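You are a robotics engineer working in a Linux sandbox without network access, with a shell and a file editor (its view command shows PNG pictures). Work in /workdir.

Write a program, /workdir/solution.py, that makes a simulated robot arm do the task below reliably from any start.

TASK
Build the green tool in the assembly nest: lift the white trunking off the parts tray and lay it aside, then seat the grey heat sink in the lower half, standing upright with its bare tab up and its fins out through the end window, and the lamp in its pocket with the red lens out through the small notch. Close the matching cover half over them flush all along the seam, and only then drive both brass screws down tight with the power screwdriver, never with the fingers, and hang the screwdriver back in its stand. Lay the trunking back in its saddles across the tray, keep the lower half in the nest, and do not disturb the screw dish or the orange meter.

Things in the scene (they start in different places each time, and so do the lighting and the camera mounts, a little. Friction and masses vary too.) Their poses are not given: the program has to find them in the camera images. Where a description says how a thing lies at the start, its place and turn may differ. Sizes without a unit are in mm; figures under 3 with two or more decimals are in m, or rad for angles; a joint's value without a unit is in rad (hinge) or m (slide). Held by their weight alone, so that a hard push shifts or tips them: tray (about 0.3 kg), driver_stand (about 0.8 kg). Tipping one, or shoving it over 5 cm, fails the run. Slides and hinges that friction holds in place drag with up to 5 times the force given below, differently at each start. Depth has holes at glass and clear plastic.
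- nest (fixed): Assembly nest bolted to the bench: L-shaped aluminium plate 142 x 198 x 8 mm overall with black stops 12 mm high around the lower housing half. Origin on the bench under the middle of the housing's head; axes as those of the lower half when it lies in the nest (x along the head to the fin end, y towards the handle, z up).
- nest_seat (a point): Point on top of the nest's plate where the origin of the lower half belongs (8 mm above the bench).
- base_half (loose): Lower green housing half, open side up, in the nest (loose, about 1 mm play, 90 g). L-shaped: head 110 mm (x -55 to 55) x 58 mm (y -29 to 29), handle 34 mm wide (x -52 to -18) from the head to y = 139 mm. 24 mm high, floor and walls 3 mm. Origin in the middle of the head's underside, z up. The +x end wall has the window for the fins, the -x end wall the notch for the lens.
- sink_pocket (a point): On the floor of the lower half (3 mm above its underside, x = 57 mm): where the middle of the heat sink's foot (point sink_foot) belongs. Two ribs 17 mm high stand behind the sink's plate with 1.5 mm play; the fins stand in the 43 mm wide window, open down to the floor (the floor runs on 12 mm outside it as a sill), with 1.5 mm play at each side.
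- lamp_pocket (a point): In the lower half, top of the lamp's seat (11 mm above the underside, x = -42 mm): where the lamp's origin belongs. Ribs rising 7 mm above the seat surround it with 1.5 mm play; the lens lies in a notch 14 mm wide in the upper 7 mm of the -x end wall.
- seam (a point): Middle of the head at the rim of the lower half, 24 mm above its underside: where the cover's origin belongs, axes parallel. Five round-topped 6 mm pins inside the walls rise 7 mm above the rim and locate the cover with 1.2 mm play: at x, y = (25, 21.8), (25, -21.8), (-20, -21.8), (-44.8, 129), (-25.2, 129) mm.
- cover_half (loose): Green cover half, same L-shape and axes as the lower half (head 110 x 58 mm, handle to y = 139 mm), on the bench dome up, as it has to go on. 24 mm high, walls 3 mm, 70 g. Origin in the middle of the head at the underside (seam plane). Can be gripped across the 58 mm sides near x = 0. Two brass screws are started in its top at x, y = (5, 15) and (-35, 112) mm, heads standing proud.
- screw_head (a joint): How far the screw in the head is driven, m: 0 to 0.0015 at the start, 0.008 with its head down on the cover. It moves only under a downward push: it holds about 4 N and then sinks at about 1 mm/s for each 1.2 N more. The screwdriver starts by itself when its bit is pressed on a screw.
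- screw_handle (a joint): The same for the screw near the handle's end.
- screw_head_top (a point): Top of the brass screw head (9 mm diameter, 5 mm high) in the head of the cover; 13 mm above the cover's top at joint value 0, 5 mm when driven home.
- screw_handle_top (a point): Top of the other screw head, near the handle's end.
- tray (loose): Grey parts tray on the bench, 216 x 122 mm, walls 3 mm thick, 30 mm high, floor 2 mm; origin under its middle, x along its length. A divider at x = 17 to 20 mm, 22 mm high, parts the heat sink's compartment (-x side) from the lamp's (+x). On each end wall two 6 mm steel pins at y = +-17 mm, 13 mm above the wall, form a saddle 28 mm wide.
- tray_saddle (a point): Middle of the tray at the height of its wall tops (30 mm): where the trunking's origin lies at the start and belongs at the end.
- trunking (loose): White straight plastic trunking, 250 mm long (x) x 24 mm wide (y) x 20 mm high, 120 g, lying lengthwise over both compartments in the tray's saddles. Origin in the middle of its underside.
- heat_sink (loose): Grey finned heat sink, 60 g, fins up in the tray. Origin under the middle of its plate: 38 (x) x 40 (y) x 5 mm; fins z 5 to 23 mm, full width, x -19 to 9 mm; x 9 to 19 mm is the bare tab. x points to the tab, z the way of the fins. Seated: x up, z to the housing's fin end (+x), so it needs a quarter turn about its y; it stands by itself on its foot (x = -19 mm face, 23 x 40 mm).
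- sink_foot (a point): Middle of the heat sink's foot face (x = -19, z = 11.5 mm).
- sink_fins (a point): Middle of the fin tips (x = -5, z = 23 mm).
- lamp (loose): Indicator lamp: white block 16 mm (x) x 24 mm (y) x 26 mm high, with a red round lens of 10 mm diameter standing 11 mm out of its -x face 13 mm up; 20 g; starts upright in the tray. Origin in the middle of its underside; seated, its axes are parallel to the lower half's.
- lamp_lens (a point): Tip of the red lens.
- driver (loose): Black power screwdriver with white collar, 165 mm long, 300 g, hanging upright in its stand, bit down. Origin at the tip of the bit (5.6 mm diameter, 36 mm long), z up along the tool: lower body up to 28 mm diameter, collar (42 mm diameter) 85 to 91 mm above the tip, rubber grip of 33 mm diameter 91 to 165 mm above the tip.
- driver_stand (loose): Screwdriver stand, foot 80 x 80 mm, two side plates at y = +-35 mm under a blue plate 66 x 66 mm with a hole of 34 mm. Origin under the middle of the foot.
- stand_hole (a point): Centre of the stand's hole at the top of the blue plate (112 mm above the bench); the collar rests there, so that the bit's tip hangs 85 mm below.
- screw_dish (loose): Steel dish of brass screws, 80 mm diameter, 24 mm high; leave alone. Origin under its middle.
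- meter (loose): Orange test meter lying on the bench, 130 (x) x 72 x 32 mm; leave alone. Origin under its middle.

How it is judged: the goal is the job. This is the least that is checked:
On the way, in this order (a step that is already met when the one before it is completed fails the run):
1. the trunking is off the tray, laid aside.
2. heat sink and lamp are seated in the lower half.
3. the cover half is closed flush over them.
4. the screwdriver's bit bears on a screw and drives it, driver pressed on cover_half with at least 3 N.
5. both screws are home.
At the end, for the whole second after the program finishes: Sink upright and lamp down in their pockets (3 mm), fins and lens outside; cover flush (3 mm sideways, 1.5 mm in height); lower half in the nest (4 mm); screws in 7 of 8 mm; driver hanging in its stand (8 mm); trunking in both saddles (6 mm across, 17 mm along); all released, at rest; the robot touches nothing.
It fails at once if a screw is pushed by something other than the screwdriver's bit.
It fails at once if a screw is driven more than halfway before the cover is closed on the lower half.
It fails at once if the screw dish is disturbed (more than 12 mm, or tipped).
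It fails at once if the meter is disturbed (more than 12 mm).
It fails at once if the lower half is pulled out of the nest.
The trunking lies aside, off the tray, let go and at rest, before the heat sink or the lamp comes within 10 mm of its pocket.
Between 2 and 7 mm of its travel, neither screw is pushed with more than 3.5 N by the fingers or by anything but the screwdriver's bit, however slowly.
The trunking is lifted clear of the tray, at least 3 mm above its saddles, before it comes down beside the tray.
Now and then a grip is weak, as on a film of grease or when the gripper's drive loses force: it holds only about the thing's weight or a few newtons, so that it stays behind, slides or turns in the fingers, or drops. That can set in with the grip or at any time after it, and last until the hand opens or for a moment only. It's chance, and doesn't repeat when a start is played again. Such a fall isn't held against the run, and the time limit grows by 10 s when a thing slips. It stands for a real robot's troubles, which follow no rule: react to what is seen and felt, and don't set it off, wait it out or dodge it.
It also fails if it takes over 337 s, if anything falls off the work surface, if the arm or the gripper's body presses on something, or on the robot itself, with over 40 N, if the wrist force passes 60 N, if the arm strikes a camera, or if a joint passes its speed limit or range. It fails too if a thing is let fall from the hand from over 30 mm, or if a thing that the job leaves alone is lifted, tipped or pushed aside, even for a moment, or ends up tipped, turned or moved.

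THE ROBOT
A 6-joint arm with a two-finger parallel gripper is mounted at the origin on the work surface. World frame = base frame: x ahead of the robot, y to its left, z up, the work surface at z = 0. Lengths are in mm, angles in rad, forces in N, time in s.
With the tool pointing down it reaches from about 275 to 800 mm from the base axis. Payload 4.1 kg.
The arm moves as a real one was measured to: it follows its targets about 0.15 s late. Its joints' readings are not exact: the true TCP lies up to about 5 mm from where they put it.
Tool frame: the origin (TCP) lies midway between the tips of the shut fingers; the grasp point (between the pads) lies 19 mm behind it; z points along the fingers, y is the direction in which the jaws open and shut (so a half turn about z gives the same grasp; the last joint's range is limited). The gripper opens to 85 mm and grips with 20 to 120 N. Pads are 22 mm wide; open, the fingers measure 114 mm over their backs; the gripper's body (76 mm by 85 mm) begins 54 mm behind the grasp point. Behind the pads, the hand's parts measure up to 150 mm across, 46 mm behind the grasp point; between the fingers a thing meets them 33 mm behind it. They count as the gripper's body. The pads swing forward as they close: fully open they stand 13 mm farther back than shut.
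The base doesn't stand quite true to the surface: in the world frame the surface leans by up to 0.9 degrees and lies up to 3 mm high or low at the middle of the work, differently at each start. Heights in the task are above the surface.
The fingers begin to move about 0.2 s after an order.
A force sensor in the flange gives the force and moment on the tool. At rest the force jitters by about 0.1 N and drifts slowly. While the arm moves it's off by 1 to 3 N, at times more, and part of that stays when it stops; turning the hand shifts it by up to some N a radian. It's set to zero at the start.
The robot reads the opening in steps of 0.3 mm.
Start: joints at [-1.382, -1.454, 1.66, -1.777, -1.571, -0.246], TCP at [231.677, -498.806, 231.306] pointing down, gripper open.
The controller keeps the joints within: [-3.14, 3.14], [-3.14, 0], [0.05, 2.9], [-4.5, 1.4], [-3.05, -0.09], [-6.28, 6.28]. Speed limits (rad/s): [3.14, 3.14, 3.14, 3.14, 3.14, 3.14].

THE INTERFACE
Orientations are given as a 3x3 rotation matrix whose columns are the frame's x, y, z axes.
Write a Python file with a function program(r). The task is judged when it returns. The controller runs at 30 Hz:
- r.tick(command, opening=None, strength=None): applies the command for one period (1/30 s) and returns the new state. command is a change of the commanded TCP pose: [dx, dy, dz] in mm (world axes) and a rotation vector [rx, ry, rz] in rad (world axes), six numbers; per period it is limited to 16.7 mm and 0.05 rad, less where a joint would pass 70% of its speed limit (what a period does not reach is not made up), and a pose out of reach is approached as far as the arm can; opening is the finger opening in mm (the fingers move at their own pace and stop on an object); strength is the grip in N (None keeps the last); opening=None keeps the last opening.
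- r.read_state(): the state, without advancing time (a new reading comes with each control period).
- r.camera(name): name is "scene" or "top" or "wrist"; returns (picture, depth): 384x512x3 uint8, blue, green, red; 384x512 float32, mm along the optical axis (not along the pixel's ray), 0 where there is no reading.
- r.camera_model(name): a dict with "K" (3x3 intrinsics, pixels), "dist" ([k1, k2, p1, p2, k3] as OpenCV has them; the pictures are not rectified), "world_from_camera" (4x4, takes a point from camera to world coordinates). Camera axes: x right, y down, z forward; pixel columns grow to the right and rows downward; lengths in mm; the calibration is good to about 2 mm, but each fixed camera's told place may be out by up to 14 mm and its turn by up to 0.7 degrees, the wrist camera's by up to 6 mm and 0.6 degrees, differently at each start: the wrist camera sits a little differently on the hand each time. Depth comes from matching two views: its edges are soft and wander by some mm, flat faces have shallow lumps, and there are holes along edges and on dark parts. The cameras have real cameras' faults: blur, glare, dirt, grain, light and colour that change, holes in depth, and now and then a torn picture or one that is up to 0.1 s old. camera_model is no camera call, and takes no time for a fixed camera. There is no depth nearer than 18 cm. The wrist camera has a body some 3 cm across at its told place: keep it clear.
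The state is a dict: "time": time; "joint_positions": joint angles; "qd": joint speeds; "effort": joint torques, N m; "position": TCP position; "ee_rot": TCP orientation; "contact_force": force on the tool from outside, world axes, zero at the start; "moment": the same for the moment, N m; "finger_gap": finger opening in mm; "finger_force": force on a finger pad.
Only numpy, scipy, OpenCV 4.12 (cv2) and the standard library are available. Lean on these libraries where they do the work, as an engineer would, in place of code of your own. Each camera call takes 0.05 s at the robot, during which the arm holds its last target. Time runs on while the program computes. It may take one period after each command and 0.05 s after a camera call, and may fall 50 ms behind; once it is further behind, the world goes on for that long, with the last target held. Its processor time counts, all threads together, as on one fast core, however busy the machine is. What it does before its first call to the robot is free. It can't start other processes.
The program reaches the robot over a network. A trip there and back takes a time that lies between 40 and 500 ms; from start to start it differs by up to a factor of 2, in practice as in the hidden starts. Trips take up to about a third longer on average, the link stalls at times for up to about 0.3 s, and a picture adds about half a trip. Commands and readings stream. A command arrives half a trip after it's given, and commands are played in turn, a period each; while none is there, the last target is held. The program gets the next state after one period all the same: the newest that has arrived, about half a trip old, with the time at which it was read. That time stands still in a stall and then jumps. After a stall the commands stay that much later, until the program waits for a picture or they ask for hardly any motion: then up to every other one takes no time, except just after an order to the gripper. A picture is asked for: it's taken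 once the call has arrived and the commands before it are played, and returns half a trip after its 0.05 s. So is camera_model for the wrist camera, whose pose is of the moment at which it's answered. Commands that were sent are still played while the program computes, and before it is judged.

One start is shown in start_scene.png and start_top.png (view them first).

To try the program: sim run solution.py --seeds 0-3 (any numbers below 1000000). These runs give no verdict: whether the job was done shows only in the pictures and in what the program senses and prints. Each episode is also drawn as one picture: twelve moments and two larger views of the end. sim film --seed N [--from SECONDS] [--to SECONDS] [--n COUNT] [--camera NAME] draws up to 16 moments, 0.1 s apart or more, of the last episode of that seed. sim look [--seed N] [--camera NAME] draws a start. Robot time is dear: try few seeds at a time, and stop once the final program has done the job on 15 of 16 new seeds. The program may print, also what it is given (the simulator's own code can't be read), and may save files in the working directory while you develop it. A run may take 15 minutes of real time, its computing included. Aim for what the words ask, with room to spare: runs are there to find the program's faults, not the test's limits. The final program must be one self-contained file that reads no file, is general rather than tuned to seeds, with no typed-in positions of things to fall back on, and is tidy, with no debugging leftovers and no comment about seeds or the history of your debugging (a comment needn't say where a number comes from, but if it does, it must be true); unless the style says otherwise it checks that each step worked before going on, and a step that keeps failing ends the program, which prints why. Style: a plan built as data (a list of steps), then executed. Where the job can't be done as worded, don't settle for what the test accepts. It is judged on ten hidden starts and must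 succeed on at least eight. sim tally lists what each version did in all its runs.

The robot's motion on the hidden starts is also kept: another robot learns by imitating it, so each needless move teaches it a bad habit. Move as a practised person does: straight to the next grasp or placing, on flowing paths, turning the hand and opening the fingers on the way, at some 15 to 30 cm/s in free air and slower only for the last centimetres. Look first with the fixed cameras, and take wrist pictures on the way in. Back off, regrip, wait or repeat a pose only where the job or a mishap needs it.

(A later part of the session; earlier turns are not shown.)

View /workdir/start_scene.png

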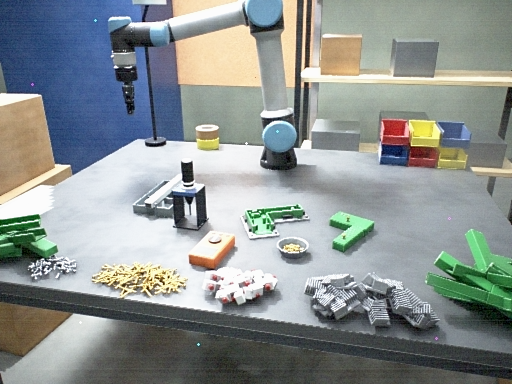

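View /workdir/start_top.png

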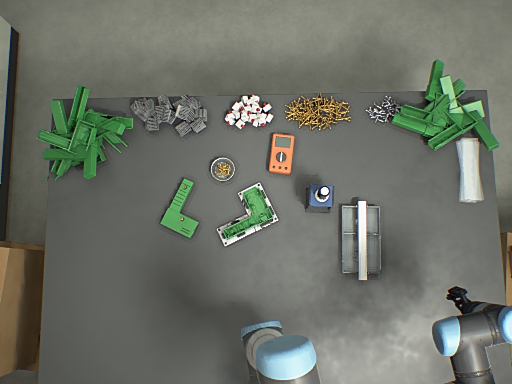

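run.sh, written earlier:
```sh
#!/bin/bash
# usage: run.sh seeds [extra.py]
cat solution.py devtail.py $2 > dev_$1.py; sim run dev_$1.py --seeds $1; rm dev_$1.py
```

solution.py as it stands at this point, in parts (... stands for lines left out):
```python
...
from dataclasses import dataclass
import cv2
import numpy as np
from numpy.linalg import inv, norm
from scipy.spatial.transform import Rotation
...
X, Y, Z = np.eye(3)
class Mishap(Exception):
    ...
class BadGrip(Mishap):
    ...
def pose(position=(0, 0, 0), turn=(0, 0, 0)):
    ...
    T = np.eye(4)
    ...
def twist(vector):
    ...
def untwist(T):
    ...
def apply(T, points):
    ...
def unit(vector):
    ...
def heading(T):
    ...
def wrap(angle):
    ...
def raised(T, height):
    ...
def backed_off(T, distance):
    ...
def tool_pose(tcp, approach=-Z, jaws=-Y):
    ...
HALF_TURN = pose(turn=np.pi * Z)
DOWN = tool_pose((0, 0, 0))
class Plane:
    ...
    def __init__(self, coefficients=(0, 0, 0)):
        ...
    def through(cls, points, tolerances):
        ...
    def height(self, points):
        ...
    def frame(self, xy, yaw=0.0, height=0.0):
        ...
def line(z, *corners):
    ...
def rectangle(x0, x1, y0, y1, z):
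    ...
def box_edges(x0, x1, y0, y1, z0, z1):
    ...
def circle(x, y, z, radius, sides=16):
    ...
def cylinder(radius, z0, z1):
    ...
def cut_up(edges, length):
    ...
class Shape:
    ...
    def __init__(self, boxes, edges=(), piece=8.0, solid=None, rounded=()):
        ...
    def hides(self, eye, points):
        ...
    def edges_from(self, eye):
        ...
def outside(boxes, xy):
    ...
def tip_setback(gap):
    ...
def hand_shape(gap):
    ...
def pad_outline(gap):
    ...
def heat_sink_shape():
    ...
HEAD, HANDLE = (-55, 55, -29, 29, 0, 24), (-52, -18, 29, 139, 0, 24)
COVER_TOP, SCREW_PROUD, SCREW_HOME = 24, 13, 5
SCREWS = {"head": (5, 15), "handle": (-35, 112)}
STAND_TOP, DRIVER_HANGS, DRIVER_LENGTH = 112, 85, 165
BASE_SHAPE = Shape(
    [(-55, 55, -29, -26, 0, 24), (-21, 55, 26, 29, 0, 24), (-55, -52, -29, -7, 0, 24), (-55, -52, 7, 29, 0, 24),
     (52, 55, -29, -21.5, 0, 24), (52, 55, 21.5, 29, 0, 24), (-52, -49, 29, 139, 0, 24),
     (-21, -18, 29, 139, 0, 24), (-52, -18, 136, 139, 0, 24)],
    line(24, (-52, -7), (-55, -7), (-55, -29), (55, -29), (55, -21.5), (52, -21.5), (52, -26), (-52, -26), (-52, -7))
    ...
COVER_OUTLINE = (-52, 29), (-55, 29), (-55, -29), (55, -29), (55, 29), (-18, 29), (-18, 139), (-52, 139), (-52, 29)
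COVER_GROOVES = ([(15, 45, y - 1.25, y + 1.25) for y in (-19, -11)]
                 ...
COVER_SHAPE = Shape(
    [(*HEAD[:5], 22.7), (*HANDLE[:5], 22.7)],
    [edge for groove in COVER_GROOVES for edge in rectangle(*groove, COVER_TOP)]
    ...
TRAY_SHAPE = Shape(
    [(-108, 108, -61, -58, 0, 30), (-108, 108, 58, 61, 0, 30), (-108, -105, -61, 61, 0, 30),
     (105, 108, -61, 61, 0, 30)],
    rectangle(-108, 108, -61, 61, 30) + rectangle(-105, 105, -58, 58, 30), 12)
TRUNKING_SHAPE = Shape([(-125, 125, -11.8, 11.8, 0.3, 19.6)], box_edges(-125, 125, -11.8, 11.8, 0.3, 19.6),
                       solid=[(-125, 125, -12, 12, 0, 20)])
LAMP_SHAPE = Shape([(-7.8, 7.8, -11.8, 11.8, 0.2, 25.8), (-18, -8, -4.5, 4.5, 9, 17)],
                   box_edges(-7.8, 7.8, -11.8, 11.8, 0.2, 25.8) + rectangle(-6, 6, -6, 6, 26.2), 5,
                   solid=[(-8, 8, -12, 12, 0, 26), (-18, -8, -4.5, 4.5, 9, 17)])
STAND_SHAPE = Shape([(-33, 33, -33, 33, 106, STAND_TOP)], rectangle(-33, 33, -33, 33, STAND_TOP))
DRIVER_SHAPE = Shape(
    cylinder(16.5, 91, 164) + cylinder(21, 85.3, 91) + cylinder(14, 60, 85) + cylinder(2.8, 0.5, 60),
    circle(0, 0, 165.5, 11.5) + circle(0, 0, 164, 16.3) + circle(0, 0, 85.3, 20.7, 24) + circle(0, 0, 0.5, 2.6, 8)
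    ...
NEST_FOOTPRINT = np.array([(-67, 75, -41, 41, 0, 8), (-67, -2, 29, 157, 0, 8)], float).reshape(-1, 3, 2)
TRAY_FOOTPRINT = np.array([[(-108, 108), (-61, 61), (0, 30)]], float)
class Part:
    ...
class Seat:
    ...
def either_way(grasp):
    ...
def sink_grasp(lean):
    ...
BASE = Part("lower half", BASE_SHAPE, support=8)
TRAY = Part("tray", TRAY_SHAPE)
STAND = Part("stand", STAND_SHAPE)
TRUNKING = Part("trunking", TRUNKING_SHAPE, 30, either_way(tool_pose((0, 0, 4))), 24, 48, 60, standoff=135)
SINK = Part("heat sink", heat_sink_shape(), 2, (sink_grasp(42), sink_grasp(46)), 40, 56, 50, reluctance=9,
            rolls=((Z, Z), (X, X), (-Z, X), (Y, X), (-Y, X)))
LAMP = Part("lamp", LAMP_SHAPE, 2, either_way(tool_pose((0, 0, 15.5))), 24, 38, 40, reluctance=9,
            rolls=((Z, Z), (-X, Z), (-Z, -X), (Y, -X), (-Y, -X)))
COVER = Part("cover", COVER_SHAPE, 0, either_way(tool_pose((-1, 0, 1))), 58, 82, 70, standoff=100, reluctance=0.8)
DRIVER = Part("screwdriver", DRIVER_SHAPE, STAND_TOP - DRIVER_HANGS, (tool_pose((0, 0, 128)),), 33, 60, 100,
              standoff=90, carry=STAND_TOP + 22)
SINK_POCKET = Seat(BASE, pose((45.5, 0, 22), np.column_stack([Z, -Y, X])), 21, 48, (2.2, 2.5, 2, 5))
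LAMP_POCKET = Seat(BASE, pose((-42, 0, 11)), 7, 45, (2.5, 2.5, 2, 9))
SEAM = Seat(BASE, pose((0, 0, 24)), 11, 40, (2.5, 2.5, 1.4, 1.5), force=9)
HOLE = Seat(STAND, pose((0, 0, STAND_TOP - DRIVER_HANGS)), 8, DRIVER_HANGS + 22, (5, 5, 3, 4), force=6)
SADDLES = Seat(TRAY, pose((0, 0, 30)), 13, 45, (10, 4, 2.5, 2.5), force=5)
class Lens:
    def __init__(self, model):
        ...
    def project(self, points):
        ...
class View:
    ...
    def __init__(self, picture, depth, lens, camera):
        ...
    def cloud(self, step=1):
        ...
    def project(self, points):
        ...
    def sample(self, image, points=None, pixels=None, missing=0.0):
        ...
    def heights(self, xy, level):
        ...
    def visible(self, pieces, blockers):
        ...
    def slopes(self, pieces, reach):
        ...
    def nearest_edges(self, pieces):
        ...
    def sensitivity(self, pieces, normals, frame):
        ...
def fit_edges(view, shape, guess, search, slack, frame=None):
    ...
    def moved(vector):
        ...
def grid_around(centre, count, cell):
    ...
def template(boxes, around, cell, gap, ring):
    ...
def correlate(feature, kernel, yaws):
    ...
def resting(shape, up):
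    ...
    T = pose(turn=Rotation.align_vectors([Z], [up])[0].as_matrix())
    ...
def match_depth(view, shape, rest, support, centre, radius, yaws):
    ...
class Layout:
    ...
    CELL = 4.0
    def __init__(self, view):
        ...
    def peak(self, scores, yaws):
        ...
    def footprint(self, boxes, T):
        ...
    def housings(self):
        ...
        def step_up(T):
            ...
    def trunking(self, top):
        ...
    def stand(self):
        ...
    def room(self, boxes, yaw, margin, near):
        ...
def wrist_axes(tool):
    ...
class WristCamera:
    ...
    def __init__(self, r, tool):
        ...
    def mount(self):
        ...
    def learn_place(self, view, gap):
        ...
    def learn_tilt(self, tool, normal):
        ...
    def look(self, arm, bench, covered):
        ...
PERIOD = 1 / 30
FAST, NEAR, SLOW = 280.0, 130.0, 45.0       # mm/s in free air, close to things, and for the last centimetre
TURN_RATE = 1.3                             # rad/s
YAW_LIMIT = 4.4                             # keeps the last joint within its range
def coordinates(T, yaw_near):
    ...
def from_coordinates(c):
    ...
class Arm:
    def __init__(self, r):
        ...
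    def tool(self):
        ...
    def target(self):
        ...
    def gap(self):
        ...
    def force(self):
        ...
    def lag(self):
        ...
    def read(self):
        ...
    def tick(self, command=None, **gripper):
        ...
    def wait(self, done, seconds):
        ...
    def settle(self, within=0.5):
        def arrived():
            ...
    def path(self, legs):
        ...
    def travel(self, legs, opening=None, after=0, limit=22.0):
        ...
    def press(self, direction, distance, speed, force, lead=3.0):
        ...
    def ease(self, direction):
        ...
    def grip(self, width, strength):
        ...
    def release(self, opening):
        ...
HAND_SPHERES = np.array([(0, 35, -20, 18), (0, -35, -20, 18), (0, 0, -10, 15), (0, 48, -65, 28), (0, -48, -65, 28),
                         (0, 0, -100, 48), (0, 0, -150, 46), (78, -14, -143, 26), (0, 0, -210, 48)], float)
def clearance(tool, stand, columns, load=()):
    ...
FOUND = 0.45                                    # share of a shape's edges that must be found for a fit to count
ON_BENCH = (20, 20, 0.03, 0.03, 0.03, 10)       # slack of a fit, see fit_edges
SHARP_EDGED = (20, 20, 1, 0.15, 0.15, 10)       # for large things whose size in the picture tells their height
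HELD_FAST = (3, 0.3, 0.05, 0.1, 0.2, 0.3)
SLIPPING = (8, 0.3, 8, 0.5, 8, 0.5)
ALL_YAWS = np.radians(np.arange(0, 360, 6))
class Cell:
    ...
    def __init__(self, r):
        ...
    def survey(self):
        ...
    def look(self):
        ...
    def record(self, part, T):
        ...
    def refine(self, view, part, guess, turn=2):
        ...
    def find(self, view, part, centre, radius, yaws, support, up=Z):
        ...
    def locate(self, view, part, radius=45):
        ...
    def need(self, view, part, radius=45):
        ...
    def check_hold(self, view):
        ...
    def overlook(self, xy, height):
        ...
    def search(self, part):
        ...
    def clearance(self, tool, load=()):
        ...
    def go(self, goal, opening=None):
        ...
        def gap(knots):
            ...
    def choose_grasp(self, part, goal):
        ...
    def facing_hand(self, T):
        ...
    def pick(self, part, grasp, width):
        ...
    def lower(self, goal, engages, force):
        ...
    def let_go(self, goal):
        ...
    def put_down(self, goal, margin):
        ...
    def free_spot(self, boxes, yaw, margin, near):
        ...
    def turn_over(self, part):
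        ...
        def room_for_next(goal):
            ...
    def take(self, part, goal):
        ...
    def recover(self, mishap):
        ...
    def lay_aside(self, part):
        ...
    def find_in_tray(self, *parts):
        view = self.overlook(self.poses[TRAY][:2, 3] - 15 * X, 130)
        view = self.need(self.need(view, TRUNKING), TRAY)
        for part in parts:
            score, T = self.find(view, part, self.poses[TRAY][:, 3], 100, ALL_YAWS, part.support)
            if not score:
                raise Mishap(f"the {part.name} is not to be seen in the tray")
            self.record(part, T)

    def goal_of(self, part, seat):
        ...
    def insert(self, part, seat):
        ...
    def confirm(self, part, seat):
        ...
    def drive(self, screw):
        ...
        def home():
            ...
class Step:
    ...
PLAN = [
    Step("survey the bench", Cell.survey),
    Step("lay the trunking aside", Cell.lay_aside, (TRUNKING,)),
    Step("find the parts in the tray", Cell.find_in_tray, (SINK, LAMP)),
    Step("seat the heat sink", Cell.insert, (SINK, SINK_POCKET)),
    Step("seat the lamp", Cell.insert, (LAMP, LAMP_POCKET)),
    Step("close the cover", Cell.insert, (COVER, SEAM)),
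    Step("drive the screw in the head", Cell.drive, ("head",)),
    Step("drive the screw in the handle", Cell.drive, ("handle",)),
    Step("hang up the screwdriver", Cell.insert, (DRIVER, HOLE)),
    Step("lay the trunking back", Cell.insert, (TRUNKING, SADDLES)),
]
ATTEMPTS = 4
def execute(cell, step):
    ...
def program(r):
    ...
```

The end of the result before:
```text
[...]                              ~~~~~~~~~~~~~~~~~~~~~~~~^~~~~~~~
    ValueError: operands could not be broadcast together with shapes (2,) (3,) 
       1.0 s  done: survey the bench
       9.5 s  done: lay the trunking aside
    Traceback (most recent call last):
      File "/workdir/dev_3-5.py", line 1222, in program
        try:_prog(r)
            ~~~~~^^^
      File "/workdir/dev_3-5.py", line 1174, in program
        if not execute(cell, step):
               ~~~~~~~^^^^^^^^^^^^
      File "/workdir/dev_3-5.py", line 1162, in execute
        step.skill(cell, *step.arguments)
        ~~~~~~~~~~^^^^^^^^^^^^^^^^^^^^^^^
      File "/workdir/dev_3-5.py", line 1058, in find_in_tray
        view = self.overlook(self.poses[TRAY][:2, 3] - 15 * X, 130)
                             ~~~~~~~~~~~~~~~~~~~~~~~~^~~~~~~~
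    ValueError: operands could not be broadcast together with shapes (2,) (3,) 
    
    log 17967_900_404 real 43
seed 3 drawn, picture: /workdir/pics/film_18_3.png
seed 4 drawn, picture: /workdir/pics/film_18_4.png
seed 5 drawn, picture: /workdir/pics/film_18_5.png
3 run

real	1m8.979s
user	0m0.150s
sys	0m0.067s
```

```bash
cd /workdir; sed -i 's/self.poses\[TRAY\]\[:2, 3\] - 15 \* X, 130/self.poses[TRAY][:2, 3] - (15, 0), 130/' solution.py; wc -l solution.py; grep -c "^class \|^def " solution.py; grep "^class \|^def " solution.py | sort | uniq -d; time ./run.sh 3-5 x_bottom.py
```

```text
1177 solution.py
48
seed 3: ran (69.18 s, 0.52 s of it while the program computed)
  peaks (forces smoothed over 0.04 s; joint_speed as a share of its limit): {'wrist_N': 10.6, 'joint_speed': 0.4}
  printed:
       0.8 s  done: survey the bench
       8.9 s  done: lay the trunking aside
      10.8 s  done: find the parts in the tray
      40.6 s  seat the heat sink: the heat sink cannot be grasped as it lies
      55.7 s  seat the heat sink: the heat sink meets nothing to rest on
      61.7 s  seat the heat sink: the heat sink meets nothing to rest on
      67.8 s  seat the heat sink: the heat sink meets nothing to rest on
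    Stopped: could not seat the heat sink in 4 attempts.
    log 18326_580_630 real 325
seed 4: ran (94.67 s, 0.86 s of it while the program computed)
  peaks (forces smoothed over 0.04 s; joint_speed as a share of its limit): {'wrist_N': 24.26, 'joint_speed': 0.56}
  printed:
       1.0 s  done: survey the bench
      11.4 s  done: lay the trunking aside
      13.3 s  done: find the parts in the tray
      27.4 s  done: seat the heat sink
      41.2 s  done: seat the lamp
      53.3 s  done: close the cover
      64.6 s  done: drive the screw in the head
      65.4 s  drive the screw in the handle: the hand bumped into something
      71.1 s  done: drive the screw in the handle
      72.1 s  hang up the screwdriver: the hand bumped into something
      80.5 s  done: hang up the screwdriver
      93.2 s  done: lay the trunking back
    The tool is assembled.
    log 18399_581_720 real 397
seed 5: stopped at 111.56 s: the program stopped with an error, or used up its computing time (111.56 s, 1.57 s of it while the program computed)
  peaks (forces smoothed over 0.04 s; joint_speed as a share of its limit): {'wrist_N': 15.39, 'joint_speed': 0.42}
  printed:
    Traceback (most recent call last):
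      File "/workdir/dev_3-5.py", line 1226, in program
        pickle.dump(LOG,open(f'/workdir/data/r_{tag}.pkl','wb'));print('log',tag,'real',round(_time.time()-t0))
        ~~~~~~~~~~~^^^^^^^^^^^^^^^^^^^^^^^^^^^^^^^^^^^^^^^^^^^^^
    OSError: [Errno 27] File too large
       1.2 s  done: survey the bench
       9.7 s  done: lay the trunking aside
      11.7 s  done: find the parts in the tray
      16.7 s  seat the heat sink: the part slipped out of the fingers
      50.6 s  seat the heat sink: the heat sink cannot be grasped as it lies
      81.3 s  seat the heat sink: the heat sink cannot be grasped as it lies
     111.5 s  seat the heat sink: the heat sink cannot be grasped as it lies
    Stopped: could not seat the heat sink in 4 attempts.
seed 3 drawn, picture: /workdir/pics/film_21_3.png
seed 4 drawn, picture: /workdir/pics/film_21_4.png
seed 5 drawn, picture: /workdir/pics/film_21_5.png
3 run

real	8m12.751s
user	0m0.129s
sys	0m0.093s
```

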